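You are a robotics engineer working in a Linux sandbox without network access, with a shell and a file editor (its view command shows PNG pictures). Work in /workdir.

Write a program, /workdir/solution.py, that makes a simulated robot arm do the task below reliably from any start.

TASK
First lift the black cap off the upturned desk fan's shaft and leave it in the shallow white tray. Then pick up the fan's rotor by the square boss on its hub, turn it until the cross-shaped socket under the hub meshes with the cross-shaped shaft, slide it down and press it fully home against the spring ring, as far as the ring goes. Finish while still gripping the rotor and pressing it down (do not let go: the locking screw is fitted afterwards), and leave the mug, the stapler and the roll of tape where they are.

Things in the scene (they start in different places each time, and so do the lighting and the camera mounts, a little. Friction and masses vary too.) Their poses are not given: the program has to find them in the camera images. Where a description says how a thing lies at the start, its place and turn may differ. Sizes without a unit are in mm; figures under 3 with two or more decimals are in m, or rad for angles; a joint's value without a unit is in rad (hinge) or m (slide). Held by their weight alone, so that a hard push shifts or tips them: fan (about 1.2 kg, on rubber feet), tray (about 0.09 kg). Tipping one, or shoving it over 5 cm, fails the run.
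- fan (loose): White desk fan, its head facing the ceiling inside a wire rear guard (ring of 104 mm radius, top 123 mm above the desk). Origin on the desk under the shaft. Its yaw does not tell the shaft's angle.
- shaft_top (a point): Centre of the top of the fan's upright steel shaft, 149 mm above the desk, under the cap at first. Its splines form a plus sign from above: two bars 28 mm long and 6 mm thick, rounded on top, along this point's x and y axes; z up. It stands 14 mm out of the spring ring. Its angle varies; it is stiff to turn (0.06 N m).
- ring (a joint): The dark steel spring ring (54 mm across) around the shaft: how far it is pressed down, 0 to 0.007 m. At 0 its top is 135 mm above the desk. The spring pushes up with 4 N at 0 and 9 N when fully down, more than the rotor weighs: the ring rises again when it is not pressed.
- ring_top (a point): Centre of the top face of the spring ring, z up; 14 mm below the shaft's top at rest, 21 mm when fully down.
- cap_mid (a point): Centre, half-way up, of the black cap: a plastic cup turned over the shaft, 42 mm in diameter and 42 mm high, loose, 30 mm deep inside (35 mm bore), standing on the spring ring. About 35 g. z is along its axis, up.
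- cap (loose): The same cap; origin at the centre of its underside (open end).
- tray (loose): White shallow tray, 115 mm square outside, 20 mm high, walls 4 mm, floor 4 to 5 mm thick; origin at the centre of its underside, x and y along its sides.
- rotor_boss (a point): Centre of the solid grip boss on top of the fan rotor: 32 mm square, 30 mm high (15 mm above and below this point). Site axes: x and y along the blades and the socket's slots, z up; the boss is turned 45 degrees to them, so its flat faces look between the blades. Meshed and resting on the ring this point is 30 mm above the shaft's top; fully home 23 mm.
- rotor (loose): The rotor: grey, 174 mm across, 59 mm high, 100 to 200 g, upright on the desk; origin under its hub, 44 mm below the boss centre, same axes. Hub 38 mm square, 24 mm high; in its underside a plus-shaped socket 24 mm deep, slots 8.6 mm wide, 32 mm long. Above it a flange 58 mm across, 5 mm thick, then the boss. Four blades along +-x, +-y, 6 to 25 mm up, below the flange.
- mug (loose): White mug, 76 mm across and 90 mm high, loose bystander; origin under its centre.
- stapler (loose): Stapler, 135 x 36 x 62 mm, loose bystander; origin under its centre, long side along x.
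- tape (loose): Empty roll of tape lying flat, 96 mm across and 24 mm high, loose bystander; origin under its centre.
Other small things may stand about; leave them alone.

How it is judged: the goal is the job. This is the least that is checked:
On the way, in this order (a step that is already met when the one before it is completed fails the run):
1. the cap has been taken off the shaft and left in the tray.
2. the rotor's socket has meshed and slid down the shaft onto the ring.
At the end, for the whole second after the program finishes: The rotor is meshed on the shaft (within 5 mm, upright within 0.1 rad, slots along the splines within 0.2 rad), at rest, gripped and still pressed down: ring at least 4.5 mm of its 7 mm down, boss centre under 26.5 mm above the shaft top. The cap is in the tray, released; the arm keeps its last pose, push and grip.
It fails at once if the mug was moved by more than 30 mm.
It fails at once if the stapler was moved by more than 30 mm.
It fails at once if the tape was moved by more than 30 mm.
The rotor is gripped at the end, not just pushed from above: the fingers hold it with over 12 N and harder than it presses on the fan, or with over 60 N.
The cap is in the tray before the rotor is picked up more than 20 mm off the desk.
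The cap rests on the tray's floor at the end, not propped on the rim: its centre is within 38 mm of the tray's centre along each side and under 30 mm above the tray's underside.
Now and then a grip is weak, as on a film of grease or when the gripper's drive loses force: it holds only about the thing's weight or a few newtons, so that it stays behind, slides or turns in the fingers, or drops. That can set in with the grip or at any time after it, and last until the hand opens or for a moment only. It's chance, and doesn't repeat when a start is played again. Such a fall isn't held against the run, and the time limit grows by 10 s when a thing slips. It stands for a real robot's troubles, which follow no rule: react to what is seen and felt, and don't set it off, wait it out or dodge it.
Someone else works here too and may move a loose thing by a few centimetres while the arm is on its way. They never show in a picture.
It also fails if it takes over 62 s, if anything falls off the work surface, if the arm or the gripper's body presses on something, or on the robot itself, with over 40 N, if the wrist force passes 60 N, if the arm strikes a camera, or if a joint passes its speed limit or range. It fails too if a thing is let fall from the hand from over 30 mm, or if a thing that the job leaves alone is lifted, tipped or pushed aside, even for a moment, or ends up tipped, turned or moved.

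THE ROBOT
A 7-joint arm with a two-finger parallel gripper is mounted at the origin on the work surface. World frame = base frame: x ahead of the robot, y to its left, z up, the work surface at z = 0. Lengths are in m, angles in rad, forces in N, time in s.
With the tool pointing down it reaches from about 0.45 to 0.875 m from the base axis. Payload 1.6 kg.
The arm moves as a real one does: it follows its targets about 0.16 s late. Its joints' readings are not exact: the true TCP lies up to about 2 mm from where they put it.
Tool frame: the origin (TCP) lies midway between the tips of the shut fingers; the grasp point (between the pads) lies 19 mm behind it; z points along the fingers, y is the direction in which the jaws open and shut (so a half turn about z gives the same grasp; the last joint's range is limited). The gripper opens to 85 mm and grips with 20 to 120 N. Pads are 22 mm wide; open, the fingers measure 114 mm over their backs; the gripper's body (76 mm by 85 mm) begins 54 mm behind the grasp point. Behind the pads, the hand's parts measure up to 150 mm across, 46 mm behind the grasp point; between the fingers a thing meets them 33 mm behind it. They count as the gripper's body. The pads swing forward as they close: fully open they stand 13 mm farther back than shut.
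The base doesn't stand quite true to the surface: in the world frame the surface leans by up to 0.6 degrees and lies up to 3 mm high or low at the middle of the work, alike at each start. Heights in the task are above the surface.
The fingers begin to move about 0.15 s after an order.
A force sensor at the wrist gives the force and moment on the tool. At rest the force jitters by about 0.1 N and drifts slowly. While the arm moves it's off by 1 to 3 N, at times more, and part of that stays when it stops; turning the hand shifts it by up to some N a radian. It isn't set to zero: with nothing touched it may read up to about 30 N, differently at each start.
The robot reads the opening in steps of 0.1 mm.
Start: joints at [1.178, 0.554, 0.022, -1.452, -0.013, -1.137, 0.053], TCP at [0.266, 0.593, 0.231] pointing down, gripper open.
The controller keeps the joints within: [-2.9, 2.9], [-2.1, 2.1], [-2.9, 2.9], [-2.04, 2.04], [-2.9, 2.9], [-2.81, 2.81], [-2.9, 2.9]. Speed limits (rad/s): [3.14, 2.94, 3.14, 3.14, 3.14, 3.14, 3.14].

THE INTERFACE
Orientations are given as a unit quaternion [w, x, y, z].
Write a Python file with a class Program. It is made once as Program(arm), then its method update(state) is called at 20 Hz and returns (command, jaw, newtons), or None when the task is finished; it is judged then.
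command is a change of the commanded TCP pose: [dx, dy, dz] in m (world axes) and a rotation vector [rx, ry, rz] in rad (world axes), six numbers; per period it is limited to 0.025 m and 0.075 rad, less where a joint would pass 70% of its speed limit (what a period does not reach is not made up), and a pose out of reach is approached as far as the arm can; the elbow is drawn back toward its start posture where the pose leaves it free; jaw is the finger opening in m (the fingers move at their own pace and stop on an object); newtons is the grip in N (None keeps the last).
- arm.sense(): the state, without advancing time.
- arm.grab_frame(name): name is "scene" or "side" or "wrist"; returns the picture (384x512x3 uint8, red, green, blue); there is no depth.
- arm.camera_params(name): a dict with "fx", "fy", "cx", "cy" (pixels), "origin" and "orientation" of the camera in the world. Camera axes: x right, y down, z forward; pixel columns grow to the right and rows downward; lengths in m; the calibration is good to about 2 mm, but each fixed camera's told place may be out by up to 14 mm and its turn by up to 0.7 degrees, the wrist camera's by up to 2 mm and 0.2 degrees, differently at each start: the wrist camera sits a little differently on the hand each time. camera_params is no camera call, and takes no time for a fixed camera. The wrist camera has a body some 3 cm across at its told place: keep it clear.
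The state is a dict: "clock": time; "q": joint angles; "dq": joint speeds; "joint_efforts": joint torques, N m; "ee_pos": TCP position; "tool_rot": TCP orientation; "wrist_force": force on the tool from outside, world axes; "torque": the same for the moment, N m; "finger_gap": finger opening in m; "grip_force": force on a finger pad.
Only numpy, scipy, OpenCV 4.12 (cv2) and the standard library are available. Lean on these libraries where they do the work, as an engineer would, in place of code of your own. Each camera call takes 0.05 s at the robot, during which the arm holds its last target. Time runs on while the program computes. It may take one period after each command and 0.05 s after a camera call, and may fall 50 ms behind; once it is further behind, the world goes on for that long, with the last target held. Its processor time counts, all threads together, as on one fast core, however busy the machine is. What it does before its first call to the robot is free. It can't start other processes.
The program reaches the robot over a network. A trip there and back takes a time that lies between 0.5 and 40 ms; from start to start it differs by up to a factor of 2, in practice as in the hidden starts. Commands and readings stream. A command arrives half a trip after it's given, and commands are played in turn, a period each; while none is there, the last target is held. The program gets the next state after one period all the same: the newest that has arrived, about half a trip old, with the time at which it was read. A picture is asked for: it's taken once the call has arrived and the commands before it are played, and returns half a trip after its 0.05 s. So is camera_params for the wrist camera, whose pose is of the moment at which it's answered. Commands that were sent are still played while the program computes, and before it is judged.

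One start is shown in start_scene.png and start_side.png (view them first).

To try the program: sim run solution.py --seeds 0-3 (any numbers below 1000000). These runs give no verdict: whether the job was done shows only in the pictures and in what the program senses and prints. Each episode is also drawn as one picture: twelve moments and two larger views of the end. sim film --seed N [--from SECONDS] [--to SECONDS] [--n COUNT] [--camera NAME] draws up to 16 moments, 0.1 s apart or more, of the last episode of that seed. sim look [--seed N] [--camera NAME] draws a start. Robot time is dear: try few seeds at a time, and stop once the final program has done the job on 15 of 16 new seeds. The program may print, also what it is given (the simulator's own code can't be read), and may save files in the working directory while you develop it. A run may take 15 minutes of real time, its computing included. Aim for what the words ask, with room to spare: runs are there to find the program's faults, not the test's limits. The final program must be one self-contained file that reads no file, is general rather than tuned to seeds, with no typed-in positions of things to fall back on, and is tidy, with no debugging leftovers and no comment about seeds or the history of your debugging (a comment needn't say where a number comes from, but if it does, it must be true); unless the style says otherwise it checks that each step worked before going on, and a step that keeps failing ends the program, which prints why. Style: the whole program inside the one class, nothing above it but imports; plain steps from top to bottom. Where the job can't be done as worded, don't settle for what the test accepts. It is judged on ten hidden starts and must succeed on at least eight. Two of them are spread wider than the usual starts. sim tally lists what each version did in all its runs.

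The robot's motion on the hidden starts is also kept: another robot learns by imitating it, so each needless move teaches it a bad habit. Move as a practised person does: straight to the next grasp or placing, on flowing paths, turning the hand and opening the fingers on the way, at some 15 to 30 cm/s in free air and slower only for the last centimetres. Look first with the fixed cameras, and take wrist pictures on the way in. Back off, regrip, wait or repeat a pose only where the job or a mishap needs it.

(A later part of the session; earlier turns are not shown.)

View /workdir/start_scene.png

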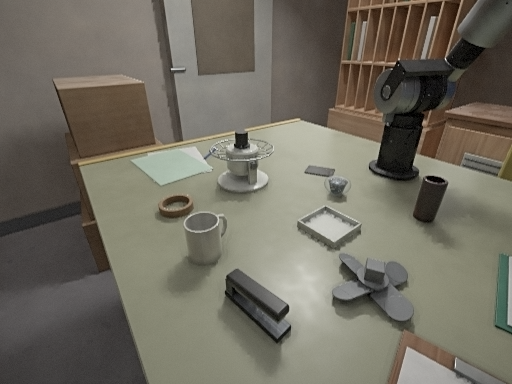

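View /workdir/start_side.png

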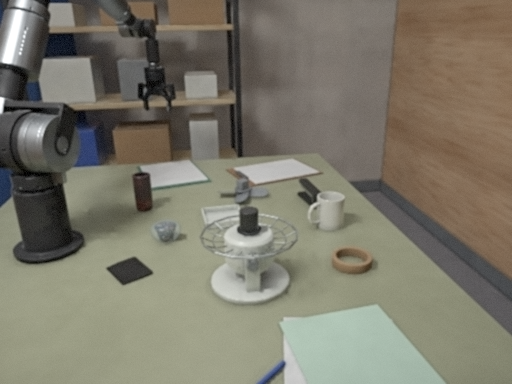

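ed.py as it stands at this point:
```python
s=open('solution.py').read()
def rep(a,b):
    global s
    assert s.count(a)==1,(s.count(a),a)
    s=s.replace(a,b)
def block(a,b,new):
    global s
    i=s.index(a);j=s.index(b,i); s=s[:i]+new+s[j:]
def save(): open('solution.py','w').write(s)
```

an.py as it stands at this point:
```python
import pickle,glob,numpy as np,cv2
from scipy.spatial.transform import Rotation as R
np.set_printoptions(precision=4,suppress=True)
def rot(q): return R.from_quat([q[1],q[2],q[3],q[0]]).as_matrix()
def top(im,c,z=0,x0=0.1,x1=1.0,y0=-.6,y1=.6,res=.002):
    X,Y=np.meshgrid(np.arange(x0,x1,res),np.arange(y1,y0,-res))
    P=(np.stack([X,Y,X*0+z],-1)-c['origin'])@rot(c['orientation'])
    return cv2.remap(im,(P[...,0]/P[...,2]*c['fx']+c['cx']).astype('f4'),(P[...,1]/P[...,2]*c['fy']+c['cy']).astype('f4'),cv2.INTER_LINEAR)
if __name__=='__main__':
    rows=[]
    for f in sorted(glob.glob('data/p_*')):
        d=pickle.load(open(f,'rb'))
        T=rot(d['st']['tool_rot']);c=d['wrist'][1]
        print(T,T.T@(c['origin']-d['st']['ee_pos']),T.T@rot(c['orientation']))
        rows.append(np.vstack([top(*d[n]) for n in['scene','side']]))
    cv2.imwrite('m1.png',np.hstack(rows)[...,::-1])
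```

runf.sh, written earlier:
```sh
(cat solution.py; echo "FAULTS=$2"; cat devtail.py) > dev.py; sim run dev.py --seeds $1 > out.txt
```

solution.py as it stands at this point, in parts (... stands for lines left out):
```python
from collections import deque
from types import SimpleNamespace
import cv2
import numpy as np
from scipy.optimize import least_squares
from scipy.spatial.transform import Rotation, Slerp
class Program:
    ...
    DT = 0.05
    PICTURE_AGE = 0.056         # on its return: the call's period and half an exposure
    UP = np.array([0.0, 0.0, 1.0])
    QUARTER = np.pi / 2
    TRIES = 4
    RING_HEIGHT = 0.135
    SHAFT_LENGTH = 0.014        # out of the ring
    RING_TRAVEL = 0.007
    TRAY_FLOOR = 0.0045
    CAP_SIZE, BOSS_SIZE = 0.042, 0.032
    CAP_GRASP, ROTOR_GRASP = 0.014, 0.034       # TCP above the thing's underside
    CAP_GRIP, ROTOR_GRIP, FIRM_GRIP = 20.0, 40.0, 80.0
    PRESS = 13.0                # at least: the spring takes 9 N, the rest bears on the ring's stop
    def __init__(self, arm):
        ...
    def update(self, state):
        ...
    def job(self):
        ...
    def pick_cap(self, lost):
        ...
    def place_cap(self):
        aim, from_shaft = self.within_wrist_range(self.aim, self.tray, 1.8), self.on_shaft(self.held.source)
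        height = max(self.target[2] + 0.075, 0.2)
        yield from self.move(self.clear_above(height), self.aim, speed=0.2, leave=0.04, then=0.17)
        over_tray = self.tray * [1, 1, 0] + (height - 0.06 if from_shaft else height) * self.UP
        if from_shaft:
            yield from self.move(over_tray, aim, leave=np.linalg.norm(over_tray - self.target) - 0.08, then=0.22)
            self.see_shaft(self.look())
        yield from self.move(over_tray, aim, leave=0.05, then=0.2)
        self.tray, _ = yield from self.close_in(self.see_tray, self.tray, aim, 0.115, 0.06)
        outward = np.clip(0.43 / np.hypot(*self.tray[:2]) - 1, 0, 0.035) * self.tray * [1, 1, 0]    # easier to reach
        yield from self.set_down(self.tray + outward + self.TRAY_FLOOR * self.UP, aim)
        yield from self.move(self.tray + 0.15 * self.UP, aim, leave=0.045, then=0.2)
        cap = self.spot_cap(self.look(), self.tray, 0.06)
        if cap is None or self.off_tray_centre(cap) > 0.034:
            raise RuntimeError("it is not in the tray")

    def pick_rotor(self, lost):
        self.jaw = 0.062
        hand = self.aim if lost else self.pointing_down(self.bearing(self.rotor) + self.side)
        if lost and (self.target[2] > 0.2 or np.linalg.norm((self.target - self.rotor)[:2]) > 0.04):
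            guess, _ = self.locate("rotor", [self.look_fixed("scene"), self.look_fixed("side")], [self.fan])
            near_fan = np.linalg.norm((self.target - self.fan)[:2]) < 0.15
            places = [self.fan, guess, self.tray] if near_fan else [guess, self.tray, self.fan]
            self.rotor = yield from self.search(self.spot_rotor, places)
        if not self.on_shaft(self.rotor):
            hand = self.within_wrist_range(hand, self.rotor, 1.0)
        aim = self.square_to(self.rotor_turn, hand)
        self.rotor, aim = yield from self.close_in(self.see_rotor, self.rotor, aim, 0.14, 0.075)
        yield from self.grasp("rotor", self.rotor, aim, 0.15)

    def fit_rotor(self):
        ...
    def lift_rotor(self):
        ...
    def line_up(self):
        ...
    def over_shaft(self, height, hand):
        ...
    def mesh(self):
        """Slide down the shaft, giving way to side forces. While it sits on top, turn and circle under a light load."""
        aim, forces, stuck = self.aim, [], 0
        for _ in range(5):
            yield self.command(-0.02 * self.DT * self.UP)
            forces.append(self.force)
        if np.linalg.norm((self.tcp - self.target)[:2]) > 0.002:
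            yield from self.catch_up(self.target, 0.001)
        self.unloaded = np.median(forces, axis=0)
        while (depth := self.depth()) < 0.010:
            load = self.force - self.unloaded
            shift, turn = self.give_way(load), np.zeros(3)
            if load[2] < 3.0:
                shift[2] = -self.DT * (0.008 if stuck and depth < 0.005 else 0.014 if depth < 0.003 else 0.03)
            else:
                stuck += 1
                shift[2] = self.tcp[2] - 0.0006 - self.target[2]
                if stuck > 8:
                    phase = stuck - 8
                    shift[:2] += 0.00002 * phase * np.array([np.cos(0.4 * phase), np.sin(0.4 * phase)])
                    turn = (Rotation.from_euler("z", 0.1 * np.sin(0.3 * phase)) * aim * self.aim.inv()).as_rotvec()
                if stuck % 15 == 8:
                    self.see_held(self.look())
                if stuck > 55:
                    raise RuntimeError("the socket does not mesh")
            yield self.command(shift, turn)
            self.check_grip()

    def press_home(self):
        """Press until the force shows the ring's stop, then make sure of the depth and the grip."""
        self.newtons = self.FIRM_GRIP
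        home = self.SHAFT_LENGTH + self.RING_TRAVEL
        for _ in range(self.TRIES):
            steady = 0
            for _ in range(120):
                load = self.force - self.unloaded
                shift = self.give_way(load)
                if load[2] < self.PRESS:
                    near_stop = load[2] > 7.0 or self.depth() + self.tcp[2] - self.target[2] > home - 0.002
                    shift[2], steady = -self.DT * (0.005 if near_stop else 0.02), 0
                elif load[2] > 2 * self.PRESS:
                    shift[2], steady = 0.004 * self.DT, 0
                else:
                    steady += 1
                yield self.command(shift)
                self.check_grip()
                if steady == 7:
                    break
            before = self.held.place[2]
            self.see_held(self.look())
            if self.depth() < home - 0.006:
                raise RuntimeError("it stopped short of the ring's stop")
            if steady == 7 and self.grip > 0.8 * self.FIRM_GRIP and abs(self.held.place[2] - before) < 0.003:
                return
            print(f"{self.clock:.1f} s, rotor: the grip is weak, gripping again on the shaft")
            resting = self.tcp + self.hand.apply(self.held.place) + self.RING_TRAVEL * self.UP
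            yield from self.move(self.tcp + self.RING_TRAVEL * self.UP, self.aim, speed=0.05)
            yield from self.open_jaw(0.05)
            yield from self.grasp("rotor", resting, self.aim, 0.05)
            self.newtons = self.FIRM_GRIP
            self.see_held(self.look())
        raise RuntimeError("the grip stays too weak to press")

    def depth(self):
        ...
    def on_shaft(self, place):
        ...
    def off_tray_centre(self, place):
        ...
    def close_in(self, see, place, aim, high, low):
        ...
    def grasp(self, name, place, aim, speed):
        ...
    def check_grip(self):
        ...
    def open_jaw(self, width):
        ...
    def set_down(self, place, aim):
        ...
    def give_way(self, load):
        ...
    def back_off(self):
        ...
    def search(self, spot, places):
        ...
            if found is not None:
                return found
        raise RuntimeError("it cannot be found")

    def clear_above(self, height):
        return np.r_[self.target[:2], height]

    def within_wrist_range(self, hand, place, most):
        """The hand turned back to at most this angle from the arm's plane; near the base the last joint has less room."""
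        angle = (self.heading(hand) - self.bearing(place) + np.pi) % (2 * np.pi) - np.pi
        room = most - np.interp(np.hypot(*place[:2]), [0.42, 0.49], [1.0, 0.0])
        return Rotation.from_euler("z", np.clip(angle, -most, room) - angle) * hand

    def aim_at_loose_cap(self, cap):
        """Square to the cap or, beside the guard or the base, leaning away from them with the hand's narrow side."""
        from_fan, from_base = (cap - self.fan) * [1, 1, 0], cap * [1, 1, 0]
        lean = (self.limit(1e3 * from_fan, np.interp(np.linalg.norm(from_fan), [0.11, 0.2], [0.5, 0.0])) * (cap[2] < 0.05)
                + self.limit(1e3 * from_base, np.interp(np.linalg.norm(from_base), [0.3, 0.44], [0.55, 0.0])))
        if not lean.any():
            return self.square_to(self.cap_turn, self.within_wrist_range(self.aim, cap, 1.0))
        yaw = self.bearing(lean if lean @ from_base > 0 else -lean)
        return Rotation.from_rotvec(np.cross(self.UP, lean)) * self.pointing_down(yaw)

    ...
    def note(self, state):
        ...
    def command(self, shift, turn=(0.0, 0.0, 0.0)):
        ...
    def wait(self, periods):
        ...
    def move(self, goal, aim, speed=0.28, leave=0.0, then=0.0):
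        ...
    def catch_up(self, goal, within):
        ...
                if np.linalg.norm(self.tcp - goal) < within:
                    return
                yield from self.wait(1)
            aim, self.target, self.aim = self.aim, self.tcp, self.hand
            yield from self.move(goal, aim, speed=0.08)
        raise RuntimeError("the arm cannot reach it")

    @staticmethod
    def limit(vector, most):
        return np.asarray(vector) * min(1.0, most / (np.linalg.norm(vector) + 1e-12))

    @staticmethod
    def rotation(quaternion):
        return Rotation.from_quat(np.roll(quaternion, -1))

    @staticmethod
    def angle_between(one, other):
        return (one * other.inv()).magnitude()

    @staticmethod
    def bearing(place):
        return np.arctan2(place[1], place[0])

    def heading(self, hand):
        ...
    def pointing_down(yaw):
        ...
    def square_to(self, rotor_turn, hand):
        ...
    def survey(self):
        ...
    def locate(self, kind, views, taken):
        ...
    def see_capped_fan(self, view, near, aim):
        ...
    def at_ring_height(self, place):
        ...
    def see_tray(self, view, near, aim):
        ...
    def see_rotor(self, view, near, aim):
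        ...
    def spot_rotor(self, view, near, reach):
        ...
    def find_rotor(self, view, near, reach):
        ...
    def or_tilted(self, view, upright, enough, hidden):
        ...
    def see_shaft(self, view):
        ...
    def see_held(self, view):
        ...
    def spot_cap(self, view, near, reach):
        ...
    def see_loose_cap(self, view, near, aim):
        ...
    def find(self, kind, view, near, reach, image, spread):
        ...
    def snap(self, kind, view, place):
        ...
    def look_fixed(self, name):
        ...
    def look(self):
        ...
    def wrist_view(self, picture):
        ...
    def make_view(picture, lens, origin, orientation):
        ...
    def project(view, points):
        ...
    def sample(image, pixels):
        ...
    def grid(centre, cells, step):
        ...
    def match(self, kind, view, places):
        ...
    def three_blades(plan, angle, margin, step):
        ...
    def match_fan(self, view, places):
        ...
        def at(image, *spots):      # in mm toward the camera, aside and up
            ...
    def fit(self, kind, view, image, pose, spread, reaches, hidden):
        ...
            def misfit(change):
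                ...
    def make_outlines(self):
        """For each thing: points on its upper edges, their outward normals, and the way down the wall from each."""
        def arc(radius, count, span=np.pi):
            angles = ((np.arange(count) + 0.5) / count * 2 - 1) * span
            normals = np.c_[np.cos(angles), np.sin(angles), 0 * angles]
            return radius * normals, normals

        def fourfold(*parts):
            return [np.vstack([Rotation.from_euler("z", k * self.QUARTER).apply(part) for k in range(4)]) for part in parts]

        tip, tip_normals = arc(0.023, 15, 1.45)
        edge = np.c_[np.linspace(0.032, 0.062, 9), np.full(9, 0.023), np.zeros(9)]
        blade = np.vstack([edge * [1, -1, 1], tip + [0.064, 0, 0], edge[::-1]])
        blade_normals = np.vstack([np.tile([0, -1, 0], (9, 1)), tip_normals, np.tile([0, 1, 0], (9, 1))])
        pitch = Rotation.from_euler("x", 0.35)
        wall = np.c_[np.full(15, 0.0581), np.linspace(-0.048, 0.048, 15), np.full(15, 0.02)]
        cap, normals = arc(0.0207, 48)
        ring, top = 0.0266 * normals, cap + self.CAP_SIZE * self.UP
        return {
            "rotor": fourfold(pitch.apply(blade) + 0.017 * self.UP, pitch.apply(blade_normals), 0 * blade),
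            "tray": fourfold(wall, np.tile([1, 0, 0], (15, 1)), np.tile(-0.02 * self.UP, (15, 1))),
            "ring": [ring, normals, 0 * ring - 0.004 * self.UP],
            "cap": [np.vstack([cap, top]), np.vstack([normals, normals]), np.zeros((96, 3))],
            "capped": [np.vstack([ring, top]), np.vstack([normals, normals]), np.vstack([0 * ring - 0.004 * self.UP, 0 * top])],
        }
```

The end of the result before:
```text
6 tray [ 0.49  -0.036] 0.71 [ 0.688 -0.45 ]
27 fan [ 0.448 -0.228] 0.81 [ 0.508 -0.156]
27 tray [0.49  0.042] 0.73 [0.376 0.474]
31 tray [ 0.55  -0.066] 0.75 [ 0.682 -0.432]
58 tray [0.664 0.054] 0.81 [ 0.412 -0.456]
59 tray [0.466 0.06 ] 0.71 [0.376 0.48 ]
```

```bash
cd /workdir; python3 - <<'E'
from ed import *
rep("0.0266 * normals","0.02645 * normals")
rep("while (depth := self.depth()) < 0.010:","while (depth := self.depth()) < 0.008:")
block("        outward = np.clip(0.43","        yield from self.move(self.tray + 0.15",'''        inside = self.limit(self.away_from(self.fan, self.tray, 0.2) + self.away_from(np.zeros(3), self.tray, 0.43), 0.015)
        yield from self.set_down(self.tray + inside + self.TRAY_FLOOR * self.UP, aim)
''')
block("        from_fan, from_base =","        if not lean.any()",'''        from_guard = self.away_from(self.fan, cap, 0.2) * (cap[2] < 0.05)
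        lean = self.limit(5.5 * from_guard + 4.0 * self.away_from(np.zeros(3), cap, 0.44), 0.55)
''')
rep("lean if lean @ from_base > 0","lean if lean @ cap > 0")
rep('''    def within_wrist_range''','''    @staticmethod
    def away_from(obstacle, place, clearance):
        """The level shift that would put a place this far from an obstacle; zero if it is already."""
        way = (place - obstacle) * [1, 1, 0]
        return way * max(clearance / (np.linalg.norm(way) + 1e-9) - 1, 0.0)

    def within_wrist_range''')
rep("            steady = 0\n","            steady, ring_met = 0, self.tcp[2]\n")
rep('''                if load[2] < self.PRESS:
''','''                ring_met = self.tcp[2] if load[2] < 2.5 else ring_met
                if load[2] < self.PRESS:
''')
rep("            if self.depth() < home - 0.006:\n","            if self.depth() < (home - 0.008 if ring_met - self.tcp[2] > 0.0045 else home - 0.002):\n")
block("            guess, _ = self.locate(\"rotor\"","            self.rotor = yield from self.search",'''            guess, _ = self.locate("rotor", [self.look_fixed("scene"), self.look_fixed("side")], [self.fan])
            near_fan = np.linalg.norm((self.target - self.fan)[:2]) < 0.11
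            places = [self.fan, guess, self.tray] if near_fan else [guess, self.tray, self.fan]
''')
save()
E
cat solution.py
```

```bash
cd /workdir; cat > prof.py <<'E'
import sys
from an import *
o=[]
for k in sys.argv[1:]:
    L=pickle.load(open(f'data/run_{k}.pkl','rb')); t=np.array([l[0]['clock'] for l in L['log']]); p=np.array([l[0]['ee_pos'] for l in L['log']])
    v=np.linalg.norm(np.diff(p,axis=0),axis=1)/np.maximum(np.diff(t),1e-3); y=np.unwrap([l[2] for l in L['log']]); g=np.array([l[0]['finger_gap'] for l in L['log']])
    im=np.full((330,1900,3),255,'u1')
    pl=lambda a,b,c:cv2.polylines(im,[np.c_[a,b].astype('i4')],False,c,1,cv2.LINE_AA)
    for s in(0,.1,.2,.3): pl([0,1000],[320-s*1000]*2,(220,220,220))
    pl(t[1:]*50,320-v*1000,(255,0,0)); pl(t*50,320-p[:,2]*1000,(0,0,0)); pl(t*50,160-y*60,(0,0,255)); pl(t*50,320-g*1000,(0,160,0))
    pl(1380+p[:,1]*800,320-p[:,2]*800,(0,0,0)); pl(1900+50+(p[:,0]-.75)*330-50,200-p[:,1]*330,(0,0,0))
    o.append(im)
cv2.imwrite('m1.png',np.vstack(o))
E
cat >> devtail.py <<'E'
_P3=Program
class Program(_P3):
    end=None
    def update(s,st):
        if s.end is None:
            c=super().update(st)
            if c is not None: return c
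            s.end=[]
        s.end.append((st['wrist_force'][2]-s.unloaded[2],st['grip_force']))
        if len(s.end)<22: return np.zeros(6),s.jaw,s.newtons
        print('after: load %.1f..%.1f grip %.0f'%(np.min(s.end,0)[0],np.max(s.end,0)[0],np.min(s.end,0)[1]))
E
bash runf.sh 126-128 "{}"; cat out.txt; python3 prof.py $(grep -o 'log 0.*' out.txt | cut -c5-)
```

View /workdir/m1.png

```text
from collections import deque
from types import SimpleNamespace

import cv2
import numpy as np
from scipy.optimize import least_squares
from scipy.spatial.transform import Rotation, Slerp


class Program:
    """Puts the fan's cap in the tray, then fits the rotor on the shaft and presses it home.

    Each step is a generator that yields one command per period. A step whose check fails raises
    RuntimeError and is tried again. Units: m, rad, N, s. A thing's place is the centre of its
    underside; the fan's place is the centre of the spring ring's top.
    """

    DT = 0.05
    PICTURE_AGE = 0.056         # on its return: the call's period and half an exposure
    UP = np.array([0.0, 0.0, 1.0])
    QUARTER = np.pi / 2
    TRIES = 4
    RING_HEIGHT = 0.135
    SHAFT_LENGTH = 0.014        # out of the ring
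    RING_TRAVEL = 0.007
    TRAY_FLOOR = 0.0045
    CAP_SIZE, BOSS_SIZE = 0.042, 0.032
    CAP_GRASP, ROTOR_GRASP = 0.014, 0.034       # TCP above the thing's underside
    CAP_GRIP, ROTOR_GRIP, FIRM_GRIP = 20.0, 40.0, 80.0
    PRESS = 13.0                # at least: the spring takes 9 N, the rest bears on the ring's stop

    def __init__(self, arm):
        cv2.setNumThreads(1)
        self.arm = arm
        self.outlines = self.make_outlines()
        self.track = deque(maxlen=8)
        self.velocity, self.spin = np.zeros(3), np.zeros(3)
        self.jaw, self.newtons = 0.085, self.CAP_GRIP
        self.held, self.shaft_turn = None, None
        self.steps = self.job()

    def update(self, state):
        self.note(state)
        return next(self.steps, None)

    # ---------------------------------------------------------------- the job

    def job(self):
        self.survey()
        for name, pick, place in (("cap", self.pick_cap, self.place_cap), ("rotor", self.pick_rotor, self.fit_rotor)):
            for attempt in range(self.TRIES):
                try:
                    if attempt:
                        yield from self.back_off()
                    if not self.held:
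                        yield from pick(lost=attempt > 0)
                    if self.held:
                        yield from place()
                    break
                except RuntimeError as reason:
                    print(f"{self.clock:.1f} s, {name}: {reason}")
            else:
                print(f"Giving up: the {name} step failed {self.TRIES} times.")
                return
        print("Done: the cap is in the tray, and the rotor is gripped and pressed home.")

    def pick_cap(self, lost):
        self.jaw = 0.072
        cap = (yield from self.search(self.spot_cap, [self.target, self.tray, self.fan])) if lost else self.fan
        if self.off_tray_centre(cap) < 0.024:
            return
        if self.on_shaft(cap):
            # Turned so that the camera still sees the bare shaft when the hand leaves for the tray.
            away = (self.side * (self.bearing(cap - self.tray) - self.bearing(cap))) % (2 * np.pi)
            aim = self.pointing_down(self.bearing(cap) + self.side * np.clip(away - 0.9, 0.5, 1.6))
            self.fan, aim = yield from self.close_in(self.see_capped_fan, cap, aim, 0.125, 0.065)
            yield from self.grasp("cap", self.fan, aim, 0.15)
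        else:
            cap, aim = yield from self.close_in(self.see_loose_cap, cap, self.aim_at_loose_cap(cap), 0.15, 0.08)
            yield from self.move(cap - aim.apply([0, 0, 0.035]), aim, speed=0.1, leave=0.005, then=0.03)
            yield from self.grasp("cap", cap, aim, 0.025)

    def place_cap(self):
        aim, from_shaft = self.within_wrist_range(self.aim, self.tray, 1.8), self.on_shaft(self.held.source)
        height = max(self.target[2] + 0.075, 0.2)
        yield from self.move(self.clear_above(height), self.aim, speed=0.2, leave=0.04, then=0.17)
        over_tray = self.tray * [1, 1, 0] + (height - 0.06 if from_shaft else height) * self.UP
        if from_shaft:
            yield from self.move(over_tray, aim, leave=np.linalg.norm(over_tray - self.target) - 0.08, then=0.22)
            self.see_shaft(self.look())
        yield from self.move(over_tray, aim, leave=0.05, then=0.2)
        self.tray, _ = yield from self.close_in(self.see_tray, self.tray, aim, 0.115, 0.06)
        inside = self.limit(self.away_from(self.fan, self.tray, 0.2) + self.away_from(np.zeros(3), self.tray, 0.43), 0.015)
        yield from self.set_down(self.tray + inside + self.TRAY_FLOOR * self.UP, aim)
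        yield from self.move(self.tray + 0.15 * self.UP, aim, leave=0.045, then=0.2)
        cap = self.spot_cap(self.look(), self.tray, 0.06)
        if cap is None or self.off_tray_centre(cap) > 0.034:
            raise RuntimeError("it is not in the tray")

    def pick_rotor(self, lost):
        self.jaw = 0.062
        hand = self.aim if lost else self.pointing_down(self.bearing(self.rotor) + self.side)
        if lost and (self.target[2] > 0.2 or np.linalg.norm((self.target - self.rotor)[:2]) > 0.04):
            guess, _ = self.locate("rotor", [self.look_fixed("scene"), self.look_fixed("side")], [self.fan])
            near_fan = np.linalg.norm((self.target - self.fan)[:2]) < 0.11
            places = [self.fan, guess, self.tray] if near_fan else [guess, self.tray, self.fan]
            self.rotor = yield from self.search(self.spot_rotor, places)
        if not self.on_shaft(self.rotor):
            hand = self.within_wrist_range(hand, self.rotor, 1.0)
        aim = self.square_to(self.rotor_turn, hand)
        self.rotor, aim = yield from self.close_in(self.see_rotor, self.rotor, aim, 0.14, 0.075)
        yield from self.grasp("rotor", self.rotor, aim, 0.15)

    def fit_rotor(self):
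        if not self.on_shaft(self.tcp + self.hand.apply(self.held.place)):
            yield from self.lift_rotor()
            yield from self.line_up()
            yield from self.mesh()
        yield from self.press_home()

    def lift_rotor(self):
        """Lift it clear of the mug and the guard. If it is seen or felt to slip, put it back for a new grip."""
        if self.target[2] < 0.1:
            yield from self.move(self.clear_above(0.23), self.aim, leave=0.095, then=0.28)
            self.see_held(self.look())
            if self.held.place[2] > self.ROTOR_GRASP + 0.009 or self.grip < 0.3 * self.newtons:
                yield from self.set_down(self.held.source, self.aim)
                raise RuntimeError("it slips in the fingers, put back")
        elif self.target[2] < 0.21:
            yield from self.move(self.clear_above(0.24), self.aim, speed=0.15, leave=0.02, then=0.1)
        self.newtons = self.FIRM_GRIP

    def line_up(self):
        """Bring the socket over the shaft, camera first, so that the shaft shows between two blades."""
        lead = np.interp(np.hypot(*self.fan[:2]), [0.44, 0.54], [1.5, 0.9])
        hand = self.pointing_down(self.bearing(self.fan) + self.side * lead)
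        height = 0.06
        for _ in range(4):
            goal, hand = self.over_shaft(height, hand)
            entry = goal - hand.apply([0.065, 0, 0])
            yield from self.move(entry, hand, leave=0.015, then=0.11)
            yield from self.move(entry + hand.apply([0.03, 0, 0.02]), hand, speed=0.08, leave=0.026, then=0.08)
            view = self.look()
            self.see_held(view)
            if not self.see_shaft(view):
                height += 0.025
            elif self.angle_between(self.over_shaft(0, hand)[1], view.hand) < 0.3:
                yield from self.move(*self.over_shaft(0.010, hand), speed=0.14)
                return
        raise RuntimeError("the shaft cannot be seen")

    def over_shaft(self, height, hand):
        """The hand's pose that holds the socket's mouth at this height over the shaft, slots along the splines."""
        turn = hand * self.held.turn if self.shaft_turn is None else self.shaft_turn
        aims = [turn * Rotation.from_euler("z", k * self.QUARTER) * self.held.turn.inv() for k in range(4)]
        aim = min(aims, key=lambda aim: self.angle_between(aim, hand))
        return self.fan + (self.SHAFT_LENGTH + height) * self.UP - aim.apply(self.held.place), aim

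    def mesh(self):
        """Slide down the shaft, giving way to side forces. While it sits on top, turn and circle under a light load."""
        aim, forces, stuck = self.aim, [], 0
        for _ in range(5):
            yield self.command(-0.02 * self.DT * self.UP)
            forces.append(self.force)
        if np.linalg.norm((self.tcp - self.target)[:2]) > 0.002:
            yield from self.catch_up(self.target, 0.001)
        self.unloaded = np.median(forces, axis=0)
        while (depth := self.depth()) < 0.008:
            load = self.force - self.unloaded
            shift, turn = self.give_way(load), np.zeros(3)
            if load[2] < 3.0:
                shift[2] = -self.DT * (0.008 if stuck and depth < 0.005 else 0.014 if depth < 0.003 else 0.03)
            else:
                stuck += 1
                shift[2] = self.tcp[2] - 0.0006 - self.target[2]
                if stuck > 8:
                    phase = stuck - 8
                    shift[:2] += 0.00002 * phase * np.array([np.cos(0.4 * phase), np.sin(0.4 * phase)])
                    turn = (Rotation.from_euler("z", 0.1 * np.sin(0.3 * phase)) * aim * self.aim.inv()).as_rotvec()
                if stuck % 15 == 8:
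                    self.see_held(self.look())
                if stuck > 55:
                    raise RuntimeError("the socket does not mesh")
            yield self.command(shift, turn)
            self.check_grip()

    def press_home(self):
        """Press until the force shows the ring's stop, then make sure of the depth and the grip."""
        self.newtons = self.FIRM_GRIP
        home = self.SHAFT_LENGTH + self.RING_TRAVEL
        for _ in range(self.TRIES):
            steady, ring_met = 0, self.tcp[2]
            for _ in range(120):
                load = self.force - self.unloaded
                shift = self.give_way(load)
                ring_met = self.tcp[2] if load[2] < 2.5 else ring_met
                if load[2] < self.PRESS:
                    near_stop = load[2] > 7.0 or self.depth() + self.tcp[2] - self.target[2] > home - 0.002
                    shift[2], steady = -self.DT * (0.005 if near_stop else 0.02), 0
                elif load[2] > 2 * self.PRESS:
                    shift[2], steady = 0.004 * self.DT, 0
                else:
                    steady += 1
                yield self.command(shift)
                self.check_grip()
                if steady == 7:
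                    break
            before = self.held.place[2]
            self.see_held(self.look())
            if self.depth() < (home - 0.008 if ring_met - self.tcp[2] > 0.0045 else home - 0.002):
                raise RuntimeError("it stopped short of the ring's stop")
            if steady == 7 and self.grip > 0.8 * self.FIRM_GRIP and abs(self.held.place[2] - before) < 0.003:
                return
            print(f"{self.clock:.1f} s, rotor: the grip is weak, gripping again on the shaft")
            resting = self.tcp + self.hand.apply(self.held.place) + self.RING_TRAVEL * self.UP
            yield from self.move(self.tcp + self.RING_TRAVEL * self.UP, self.aim, speed=0.05)
            yield from self.open_jaw(0.05)
            yield from self.grasp("rotor", resting, self.aim, 0.05)
            self.newtons = self.FIRM_GRIP
            self.see_held(self.look())
        raise RuntimeError("the grip stays too weak to press")

    def depth(self):
        """How far the socket's mouth is below the shaft's top."""
        return self.fan[2] + self.SHAFT_LENGTH - (self.tcp + self.hand.apply(self.held.place))[2]

    def on_shaft(self, place):
        return np.linalg.norm((place - self.fan)[:2]) < 0.008 and abs(place[2] - self.fan[2]) < 0.009

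    def off_tray_centre(self, place):
        return abs(self.tray_turn.inv().apply(place - self.tray)[:2]).max()

    # ---------------------------------------------------------------- handling

    def close_in(self, see, place, aim, high, low):
        """Come down over a thing, correcting its place and the hand's turn from wrist pictures on the way."""
        height, leave = high, 0.035
        for _ in range(6):
            yield from self.move(place - aim.apply([0, 0, height]), aim, leave=leave, then=0.15)
            seen, leave = see(self.look(), place, aim), 0.015
            if seen is None:
                height = max(height, high) + 0.03
                continue
            change = np.linalg.norm((seen[0] - place)[:2])
            place, aim = seen
            if height == low and change < 0.012:
                return place, aim
            height = low
        raise RuntimeError("the wrist camera does not find what it looks for")

    def grasp(self, name, place, aim, speed):
        depth, width, self.newtons = {"cap": (self.CAP_GRASP, self.CAP_SIZE, self.CAP_GRIP),
                                      "rotor": (self.ROTOR_GRASP, self.BOSS_SIZE, self.ROTOR_GRIP)}[name]
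        goal = place - aim.apply([0, 0, depth])
        yield from self.move(goal, aim, speed=speed)
        yield from self.catch_up(goal, 0.006)
        for _ in range(3):
            self.jaw, firm = 0.0, 0
            for _ in range(20):
                self.unloaded = self.force if self.gap > width + 0.008 else self.unloaded
                yield from self.wait(1)
                firm = firm + 1 if self.grip > 0.6 * self.newtons else 0
                if firm == 2:
                    break
            if abs(self.gap - width) > 0.006 and (firm == 2 or self.gap < width):
                raise RuntimeError("the fingers did not close on it squarely")
            if firm == 2:
                self.held = SimpleNamespace(name=name, width=width, source=place, place=np.array([0, 0, depth]),
                                            turn=self.pointing_down(np.pi / 4) if name == 'rotor' else aim.inv(), doubt=0.008)
                return
            print(f"{self.clock:.1f} s, {name}: the grip is weak, gripping again")
            yield from self.open_jaw(width + 0.018)
        raise RuntimeError("the grip stays weak")

    def check_grip(self):
        if self.held and self.gap < self.held.width - 0.008:
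            self.held = None
            raise RuntimeError("it slipped out of the fingers")

    def open_jaw(self, width):
        self.jaw, self.held = width, None
        for _ in range(14):
            yield from self.wait(1)
            if self.gap > width - 0.014 and self.grip < 1.0:
                break

    def set_down(self, place, aim):
        """Lower the held thing to a place, the last millimetres by feel, and open the hand."""
        goal, doubt = place - aim.apply(self.held.place), self.held.doubt
        yield from self.move(goal + doubt * self.UP, aim, speed=0.15)
        unloaded = self.force[2]
        while self.force[2] - unloaded < 3.0 and self.target[2] > goal[2] - doubt:
            yield self.command(-0.007 * self.DT * self.UP)
< truncated lines 294-540 >
...inv().apply(pose[:3] - view.tcp), 0.002
            held.turn = view.hand.inv() * Rotation.from_euler("xyz", pose[3:])
        elif self.grip < 0.05 and share < 0.15:
            self.held = None
            raise RuntimeError("it is gone from the fingers")

    def spot_cap(self, view, near, reach):
        """The cap wherever it has come to lie: a black patch of its size on the desk, in the tray or on the fan."""
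        bare = self.shaft_turn is not None or (reach > 0.1 and self.see_shaft(view))
        best = (0.4, None, 0.0)
        for height, inner, outer in ((0.0, 0.085, 1.0), (0.114, 0.055, 0.11), (self.RING_HEIGHT, 0.02 * bare, 0.055)):
            places = self.grid(np.r_[near[:2], height], round(reach / 0.003), 0.003)
            distance = np.linalg.norm((places - self.fan)[..., :2], axis=2)
            allowed = (distance >= inner) & (distance < outer) & (abs(near[2] - height) < 0.06 or reach > 0.1)
            if not allowed.any():
                continue
            score, angle = self.match("cap", view, places)
            if height < 0.01 and reach > 0.1:       # what was dark from the start is something else
                first = self.sample(self.first_views[0].light, self.project(self.first_views[0], places))
                allowed &= cv2.erode(first, np.ones((5, 5))) > np.median(first) - 0.6
            spot = np.unravel_index((score * allowed).argmax(), score.shape)
            if score[spot] > best[0]:
                best = (score[spot], places[spot], angle[spot])
        self.cap_turn = Rotation.from_euler("z", best[2] - np.pi / 4)
        return best[1]

    def see_loose_cap(self, view, near, aim):
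        place = self.spot_cap(view, near, 0.05)
        if place is None:
            return None
        place = place + self.TRAY_FLOOR * self.UP * (self.off_tray_centre(place) < 0.1)
        return place, self.aim_at_loose_cap(place)

    def find(self, kind, view, near, reach, image, spread):
        """Match a thing's shape around a place, then fit its outline."""
        step = 0.004 if kind in ("tray", "rotor") else 0.002
        places = self.grid(near, round(reach / step), step)
        score, angle = self.match(kind, view, places)
        best = np.unravel_index(score.argmax(), score.shape)
        place, reaches = places[best], (12, 5, 2)
        if step == 0.002:
            place, reaches = self.snap(kind, view, place), (2.5, 2, 1.5)
        return self.fit(kind, view, image, np.r_[place, 0, 0, angle[best]], spread, reaches, view.hidden)

    def snap(self, kind, view, place):
        """The place nearby where most of a dark, round outline has an edge, however faint: its shadow has fewer."""
        points, normals, _ = self.outlines[kind]
        places = self.grid(place, 12, 0.0005).reshape(-1, 1, 3)
        inside, outside = (self.project(view, places + points + normals * gap) for gap in (-0.001, 0.001))
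        rise = self.sample(view.light, outside) - self.sample(view.light, inside)
        votes = np.sqrt(np.clip(rise, 0, 0.4)) * (1 - self.sample(view.hidden, outside))
        return places[votes.sum(1).argmax(), 0]

    # ---------------------------------------------------------------- pictures

    def look_fixed(self, name):
        lens = self.arm.camera_params(name)
        return self.make_view(self.arm.grab_frame(name), lens, lens["origin"], self.rotation(lens["orientation"]))

    def look(self):
        """A wrist picture, with the hand's pose in the middle of its exposure."""
        picture = self.arm.grab_frame("wrist")
        self.note(self.arm.sense())
        return self.wrist_view(picture)

    def wrist_view(self, picture):
        clocks, places, turns = zip(*self.track)
        moment = max(clocks[-1] - self.PICTURE_AGE, clocks[0])
        tcp = np.array([np.interp(moment, clocks, axis) for axis in np.transpose(places)])
        hand = Slerp(clocks, Rotation.concatenate(turns))(moment)
        view = self.make_view(picture, self.lens, tcp + hand.apply(self.eye_place), hand * self.eye_turn)
        view.tcp, view.hand = tcp, hand
        pads = self.project(view, tcp + hand.apply([[0.011, side * self.gap / 2, 0] for side in (-1, 1)]))
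        rows, columns = np.ogrid[:picture.shape[0], :picture.shape[1]]
        beyond = abs(columns - pads[:, 0].mean()) - 0.55 * np.ptp(pads[:, 0])
        fingers = (beyond > -10) & (rows > pads[0, 1] + np.clip(2 * (beyond - 30), 0, 45)) | (rows > 365)
        view.fingers = cv2.copyMakeBorder(fingers[3:-3, 3:-3].astype(np.float32), 3, 3, 3, 3, cv2.BORDER_CONSTANT, value=1)
        view.hidden = view.fingers.copy()
        if self.held:
            points = self.held.turn.apply(self.outlines[self.held.name][0]) + self.held.place
            pixels = self.project(view, tcp + hand.apply(points)).astype(np.int32)
            shape = pixels if self.held.name == "rotor" else cv2.convexHull(pixels)
            cv2.fillPoly(view.hidden, [shape], 1.0)
            cv2.polylines(view.hidden, [shape], True, 1.0, 12)
        return view

    @staticmethod
    def make_view(picture, lens, origin, orientation):
        """A camera's matrix and its picture as brightness and yellowness: the desk is yellowish, the parts are not."""
        red, green, blue = cv2.split(picture.astype(np.float32))
        level = (red + green + blue) / 3 + 6
        light, tint = np.log(level), cv2.GaussianBlur(((red + green) / 2 - blue) / level, (0, 0), 0.7)
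        inner = np.array([[lens["fx"], 0, lens["cx"]], [0, lens["fy"], lens["cy"]], [0, 0, 1]])
        back = orientation.inv().as_matrix()
        return SimpleNamespace(origin=np.array(origin), matrix=inner @ np.c_[back, -back @ origin], level=level / 150,
                               light=light, tint=tint,
                               grey=-tint * np.exp(0.4 * light), white=light - 6 * tint,
                               hidden=np.pad(np.zeros_like(light)[1:-1, 1:-1], 1, constant_values=1))

    @staticmethod
    def project(view, points):
        pixels = points @ view.matrix[:, :3].T + view.matrix[:, 3]
        return pixels[..., :2] / pixels[..., 2:]

    @staticmethod
    def sample(image, pixels):
        return cv2.remap(image, pixels.astype(np.float32), None, cv2.INTER_LINEAR, borderMode=cv2.BORDER_REPLICATE)

    @staticmethod
    def grid(centre, cells, step):
        y, x = np.mgrid[-cells:cells + 1, -cells:cells + 1] * step
        return np.dstack([x, y, 0 * x]) + centre

    def match(self, kind, view, places):
        """How well a thing's shape from above fits at each place of a grid, and at which angle."""
        image, height, size = {"rotor": (view.grey, 0.014, 0.1), "tray": (view.white, 0.014, 0.08),
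                               "ring": (-view.light, 0.0, 0.04), "capped": (-view.light, 0.0, 0.055),
                               "cap": (-view.light - 2 * view.tint, 0.033, 0.036)}[kind]
        step = places[0, 1, 0] - places[0, 0, 0]
        margin = int(size / step)
        y, x = np.mgrid[-margin:places.shape[0] + margin, -margin:places.shape[1] + margin] * step
        pixels = self.project(view, places[0, 0] + np.dstack([x, y, 0 * x + height]))
        plan = self.sample(image, pixels)
        plan[self.sample(view.hidden, pixels) > 0] = np.median(plan)
        x, y, _ = self.grid(0, margin, step).transpose(2, 0, 1)
        angles = np.arange(1 if kind in ("ring", "capped") else 8) * self.QUARTER / 8
        scores = []
        for angle in angles:
            across, along = np.sort(np.abs([x * np.cos(angle) + y * np.sin(angle),
                                            y * np.cos(angle) - x * np.sin(angle)]), axis=0)
            if kind == "rotor":
                shape = np.hypot(np.maximum(along - 0.064, 0), across) < 0.022
            elif kind == "tray":
                shape = along < 0.0575
            elif kind == "cap":     # round if it stands, square if it lies
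                shape = (along < 0.021) & (np.hypot(x, y) < 0.027)
            else:
                shape = np.hypot(x, y) < 0.027
            if kind == "capped":    # the cap's top, as the camera sees it against the ring's plane
                ray = places.mean((0, 1)) - view.origin
                grow = self.CAP_SIZE / (-ray[2] - self.CAP_SIZE)
                shape |= np.hypot(x - grow * ray[0], y - grow * ray[1]) < 0.021 * (1 + grow)
            score = cv2.matchTemplate(plan, shape.astype(np.float32), cv2.TM_CCOEFF_NORMED)
            scores.append(score * self.three_blades(plan, angle, margin, step) if kind == "rotor" else score)
        return np.max(scores, 0), angles[np.argmax(scores, 0)]

    @staticmethod
    def three_blades(plan, angle, margin, step):
        """Near 1 where at least three blades stand out from the gaps beside them; less for a bar like the stapler."""
        smooth, turns = cv2.blur(plan, (3, 3)), angle + np.arange(8) * np.pi / 4
        shifts = np.round(0.065 / step * np.c_[np.sin(turns), np.cos(turns)]).astype(int)
        around = np.array([smooth[margin + a:a - margin, margin + b:b - margin] for a, b in shifts])
        gaps = around[1::2]
        blades = np.sort(around[::2] - (gaps + np.roll(gaps, 1, axis=0)) / 2, axis=0)
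        return np.clip(0.4 + blades[1] / np.maximum(blades[3], 1e-3), 0.4, 1.0)

    def match_fan(self, view, places):
        """How much each place looks like the fan from the side: a lone dark cap on a white housing and base."""
        toward = (view.origin - places) * [1, 1, 0]
        toward /= np.linalg.norm(toward, axis=2, keepdims=True)
        aside = np.cross(self.UP, toward)

        def at(image, *spots):      # in mm toward the camera, aside and up
            return np.array([self.sample(image, self.project(view, places + (a * toward + b * aside + z * self.UP) / 1000))
                             for a, b, z in spots])

        cap = at(view.light, (0, 0, 150), (0, 0, 175), (0, 11, 163), (0, -11, 163)).mean(0)
        housing = at(view.light, (45, 0, 120), (20, 38, 122), (20, -38, 122)).min(0)
        around = at(view.light, (0, 36, 172), (0, -36, 172), (-20, 0, 200)).min(0)
        body = at(view.white, (50, 25, 10), (50, -25, 10), (0, 60, 10), (0, -60, 10), (45, 0, 120)).mean(0)
        desk = np.median(at(view.white, (130, 0, 0), (0, 115, 0), (0, -115, 0), (90, 80, 0), (90, -80, 0)), 0)
        neutral = np.clip((0.2 - at(view.tint, (0, 0, 155), (0, 0, 170)).mean(0)) / 0.1, 0.3, 1)
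        score = neutral * np.cbrt(np.clip([housing - cap, around - cap + 0.1, 2 * (body - desk)], 0, 1).prod(0))
        return score, np.zeros_like(score)

    def fit(self, kind, view, image, pose, spread, reaches, hidden):
        """Fit an outline to the edges where `image` rises outward, searching ever closer (`reaches`, in pixels).

        A pose is a place and xyz Euler angles; `spread` says how unsure each part is, 0 holding it fixed.
        Returns the pose and the share of the visible outline that lies on an edge.
        """
        points, normals, walls = self.outlines[kind]
        start, spread = np.array(pose, float), np.array(spread)
        pose, free = start.copy(), spread > 0
        offsets_for = lambda reach: np.arange(-reach - 1, reach + 1.1, 0.5)
        for reach in reaches:
            turn = Rotation.from_euler("xyz", pose[3:])
            facing = ((view.origin - pose[:3] - turn.apply(points)) * turn.apply(normals)).sum(1) > 0
            rim = points + walls * facing[:, None]      # where a wall shows, its foot is the outline
            world = turn.apply(rim) + pose[:3]
            pixels = self.project(view, world)
            seen = self.sample(hidden, pixels[None])[0] == 0
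            if kind in ("capped", "cap"):
                seen &= np.isin(np.arange(len(rim)), cv2.convexHull(pixels.astype(np.float32), returnPoints=False))
            if seen.sum() < 16:
                return pose, 0.0
            along = self.project(view, world + 1e-3 * turn.apply(np.cross(self.UP, normals))) - pixels
            along /= np.linalg.norm(along, axis=1, keepdims=True)
            out = along[:, ::-1] * [-1, 1]
            offsets = offsets_for(reach)
            line = pixels[:, None] + out[:, None] * offsets[:, None]
            profile = sum(self.sample(image, line + k * along[:, None]) for k in (-1, 0, 1)) / 3
            rise = profile[:, 4:] - profile[:, :-4]
            peak = rise[:, 1:-1].argmax(1) + 1
            before, top, after = (rise[np.arange(len(peak)), peak + k] for k in (-1, 0, 1))
            shift = offsets[peak + 2] + 0.25 * np.clip((before - after) / (before - 2 * top + after - 1e-9), -1, 1)
            edge = pixels + out * shift[:, None]
            weight = seen * np.clip(top / max(np.percentile(top[seen], 60), 0.03), 0, 1)

            def misfit(change):
                trial = start.copy()
                trial[free] += change * spread[free]
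                moved = self.project(view, Rotation.from_euler("xyz", trial[3:]).apply(rim) + trial[:3])
                return ((moved - edge) * out).sum(1)

            change = least_squares(lambda c: np.r_[weight * misfit(c), 0.3 * c], np.clip((pose - start)[free] / spread[free], -2, 2),
                                   bounds=(-2, 2), loss="cauchy", f_scale=reach / 5, max_nfev=8, ftol=1e-3).x
            pose[free] = start[free] + change * spread[free]
        return pose, np.mean(((abs(misfit(change)) < 1) & (weight > 0.3))[seen])

    def make_outlines(self):
        """For each thing: points on its upper edges, their outward normals, and the way down the wall from each."""
        def arc(radius, count, span=np.pi):
            angles = ((np.arange(count) + 0.5) / count * 2 - 1) * span
            normals = np.c_[np.cos(angles), np.sin(angles), 0 * angles]
            return radius * normals, normals

        def fourfold(*parts):
            return [np.vstack([Rotation.from_euler("z", k * self.QUARTER).apply(part) for k in range(4)]) for part in parts]

        tip, tip_normals = arc(0.023, 15, 1.45)
        edge = np.c_[np.linspace(0.032, 0.062, 9), np.full(9, 0.023), np.zeros(9)]
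        blade = np.vstack([edge * [1, -1, 1], tip + [0.064, 0, 0], edge[::-1]])
        blade_normals = np.vstack([np.tile([0, -1, 0], (9, 1)), tip_normals, np.tile([0, 1, 0], (9, 1))])
        pitch = Rotation.from_euler("x", 0.35)
        wall = np.c_[np.full(15, 0.0581), np.linspace(-0.048, 0.048, 15), np.full(15, 0.02)]
        cap, normals = arc(0.0207, 48)
        ring, top = 0.02645 * normals, cap + self.CAP_SIZE * self.UP
        return {
            "rotor": fourfold(pitch.apply(blade) + 0.017 * self.UP, pitch.apply(blade_normals), 0 * blade),
            "tray": fourfold(wall, np.tile([1, 0, 0], (15, 1)), np.tile(-0.02 * self.UP, (15, 1))),
            "ring": [ring, normals, 0 * ring - 0.004 * self.UP],
            "cap": [np.vstack([cap, top]), np.vstack([normals, normals]), np.zeros((96, 3))],
            "capped": [np.vstack([ring, top]), np.vstack([normals, normals]), np.vstack([0 * ring - 0.004 * self.UP, 0 * top])],
        }
```

```text
seed 126: ran (17.64 s, 0.05 s of it while the program computed)
  peaks (forces smoothed over 0.04 s; joint_speed as a share of its limit): {'wrist_N': 30.85, 'joint_speed': 0.19}; upsets: ['tray was moved 18 mm at 4.4 s']
  printed:
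    rough [0.466 0.24  0.135] [0.532 0.03  0.   ] [ 0.364 -0.198  0.   ]
    1.80 v0 capped [464.8 224.9 136.5] [0. 0. 0.] 0.92 23ms
    2.21 v1 capped [463.5 226.2 135.9] [0. 0. 0.] 0.80 35ms
    4.12 v2 ring [464.  224.1 134.9] [0. 0. 0.] 0.90 27ms
       shaft True 0.548
    4.79 v3 cap [521.9  49.5 146.5] [-0.002 -0.003 -0.003] 0.91 35ms
       held [-3.1 -1.7 18.1] [ 0.  0. -1.]
    4.79 v3 tray [538.2  38.1  -4.7] [0.    0.    0.076] 0.82 48ms
    5.21 v4 cap [531.3  36.7  80.3] [-0.    -0.002  0.001] 1.00 27ms
       held [-2.9 -1.7 17.9] [ 0.  0. -1.]
    5.21 v4 tray [537.7  39.4  -5.3] [0.    0.    0.075] 1.00 39ms
       spot_cap [0.53474941 0.03641815 0.        ]
    7.98 v6 rotor [ 371.7 -204.4   -3.1] [0.    0.    0.297] 0.88 31ms
    8.45 v7 rotor [ 371.6 -204.8   -4.6] [0.    0.    0.297] 0.84 39ms
    10.11 v8 rotor [ 371.5 -202.4   67.5] [ 0.     0.001 -1.283] 0.69 29ms
       held [-1.2 -2.1 35.3] [-0.  0. -1.]
    12.07 v9 rotor [448.9 158.8 204.5] [ 0.001 -0.001  0.525] 0.66 36ms
       held [-0.3 -2.2 34.5] [-0.  0. -1.]
    12.07 v9 ring [463.  226.1 136. ] [0. 0. 0.] 0.98 19ms
       shaft True 0.545
    15.28 v10 rotor [464.2 226.3 129.5] [-0.001 -0.002  0.542] 0.65 27ms
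       held [-0.3 -2.4 34.3] [ 0.  0. -1.]
    Done: the cap is in the tray, and the rotor is gripped and pressed home.
    log 0.9334
    after: load 21.1..21.5 grip 87
seed 127: ran (17.89 s)
  peaks (forces smoothed over 0.04 s; joint_speed as a share of its limit): {'wrist_N': 19.18, 'joint_speed': 0.21}
  printed:
    rough [0.484 0.216 0.135] [ 0.574 -0.078  0.   ] [ 0.436 -0.21   0.   ]
    1.84 v0 capped [482.  214.5 134.4] [0. 0. 0.] 0.74 36ms
    2.26 v1 capped [481.6 213.9 132.2] [0. 0. 0.] 0.82 23ms
    4.22 v2 ring [482.2 213.1 134.5] [0. 0. 0.] 0.77 24ms
       shaft True 0.386
    5.18 v3 cap [561.7 -51.  145.8] [-0.003 -0.001 -0.003] 0.85 28ms
       held [-2.  -1.5 15. ] [-0.  0. -1.]
    5.18 v3 tray [571.8 -79.8  -4.5] [ 0.     0.    -0.018] 0.90 31ms
    5.60 v4 cap [570.1 -74.4  82.1] [-0.001 -0.002  0.001] 0.97 23ms
       held [-1.9 -1.6 14.9] [-0. -0. -1.]
    5.60 v4 tray [571.7 -79.3  -6.7] [ 0.     0.    -0.018] 0.95 31ms
       spot_cap [ 0.56869161 -0.07926623  0.        ]
    8.38 v6 rotor [ 438.2 -213.4   -5.3] [0.    0.    0.437] 0.67 32ms
    8.84 v7 rotor [ 439.3 -212.3   -4.5] [0.    0.    0.433] 0.77 39ms
    10.46 v8 rotor [ 436.9 -211.    71.4] [0.002 0.    0.427] 0.67 39ms
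       held [-0.  -2.3 33.9] [-0. -0. -1.]
    12.38 v9 rotor [459.1 149.6 204.4] [ 0.    -0.001  0.386] 0.62 27ms
       held [ 0.2 -2.1 34.3] [-0. -0. -1.]
    12.38 v9 ring [481.7 214.9 135.1] [0. 0. 0.] 0.98 23ms
       shaft True 0.376
    15.53 v10 rotor [481.6 214.8 129. ] [-0.    -0.002  0.375] 0.54 27ms
       held [-0.1 -2.3 34.2] [-0. -0. -1.]
    Done: the cap is in the tray, and the rotor is gripped and pressed home.
    log 0.9318
    after: load 18.8..20.3 grip 87
seed 128: ran (24.31 s, 0.05 s of it while the program computed)
  peaks (forces smoothed over 0.04 s; joint_speed as a share of its limit): {'wrist_N': 19.7, 'joint_speed': 0.19}
  printed:
    rough [ 0.412 -0.216  0.135] [0.514 0.03  0.   ] [0.412 0.276 0.   ]
    3.60 v0 capped [ 414.9 -228.3  131. ] [0. 0. 0.] 0.96 31ms
    4.07 v1 capped [ 414.4 -228.3  129.7] [0. 0. 0.] 0.92 32ms
    5.97 v2 ring [ 415.  -229.8  133.6] [0. 0. 0.] 0.79 23ms
       shaft True 0.196
    6.78 v3 cap [498.2  -5.5 147.7] [-0.001 -0.002  0.001] 1.00 28ms
       held [-3.   0.3 17. ] [ 0. -0. -1.]
    6.78 v3 tray [523.6  28.9  -6.9] [0.    0.    1.438] 0.95 40ms
    7.25 v4 cap [516.7  27.3  72.1] [-0.001 -0.001  0.002] 0.97 23ms
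       held [-3.   0.3 17.1] [ 0.  0. -1.]
    7.25 v4 tray [523.3  28.   -4.4] [0.    0.    1.439] 1.00 39ms
       spot_cap [0.52632806 0.02798492 0.        ]
    10.23 v6 rotor [418.4 275.1   0.7] [ 0.     0.    -0.052] 0.93 27ms
    10.69 v7 rotor [418.8 275.3   1.6] [ 0.     0.    -0.058] 0.91 40ms
    12.20 v8 rotor [418.  275.   59.6] [-0.003 -0.001 -1.635] 0.64 35ms
       held [-0.3  0.1 35.6] [ 0.  0. -1.]
    14.47 v9 rotor [ 447.7 -172.1  202.1] [-0.     0.002 -2.946] 0.66 41ms
       held [-0.4 -0.  35.9] [ 0.  0. -1.]
    14.47 v9 ring [ 413.1 -228.4  132.9] [0. 0. 0.] 0.69 32ms
       shaft True 0.193
    19.33 v10 rotor [ 413.3 -228.3  124. ] [-0.     0.    -2.949] 0.44 39ms
    19.33 v10 rotor [ 413.3 -228.2  124.7] [-0.041  0.005 -2.943] 0.52 51ms
       held [-0.6  0.  29.8] [ 0.  0. -1.]
    19.3 s, rotor: the grip is weak, gripping again on the shaft
    20.39 v11 rotor [ 413.1 -228.4  131. ] [-0.    -0.    -2.949] 0.50 31ms
       held [ 0.3  0.1 34. ] [ 0.  0. -1.]
    21.95 v12 rotor [ 413.8 -229.1  124. ] [ 0.001  0.001 -2.948] 0.45 31ms
       held [ 0.3  0.1 34. ] [ 0.  0. -1.]
    Done: the cap is in the tray, and the rotor is gripped and pressed home.
    log 0.9392
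    after: load 19.6..19.9 grip 86
seed 126 drawn, picture: /workdir/pics/film_86_126.png
seed 127 drawn, picture: /workdir/pics/film_86_127.png
seed 128 drawn, picture: /workdir/pics/film_86_128.png
3 run
```

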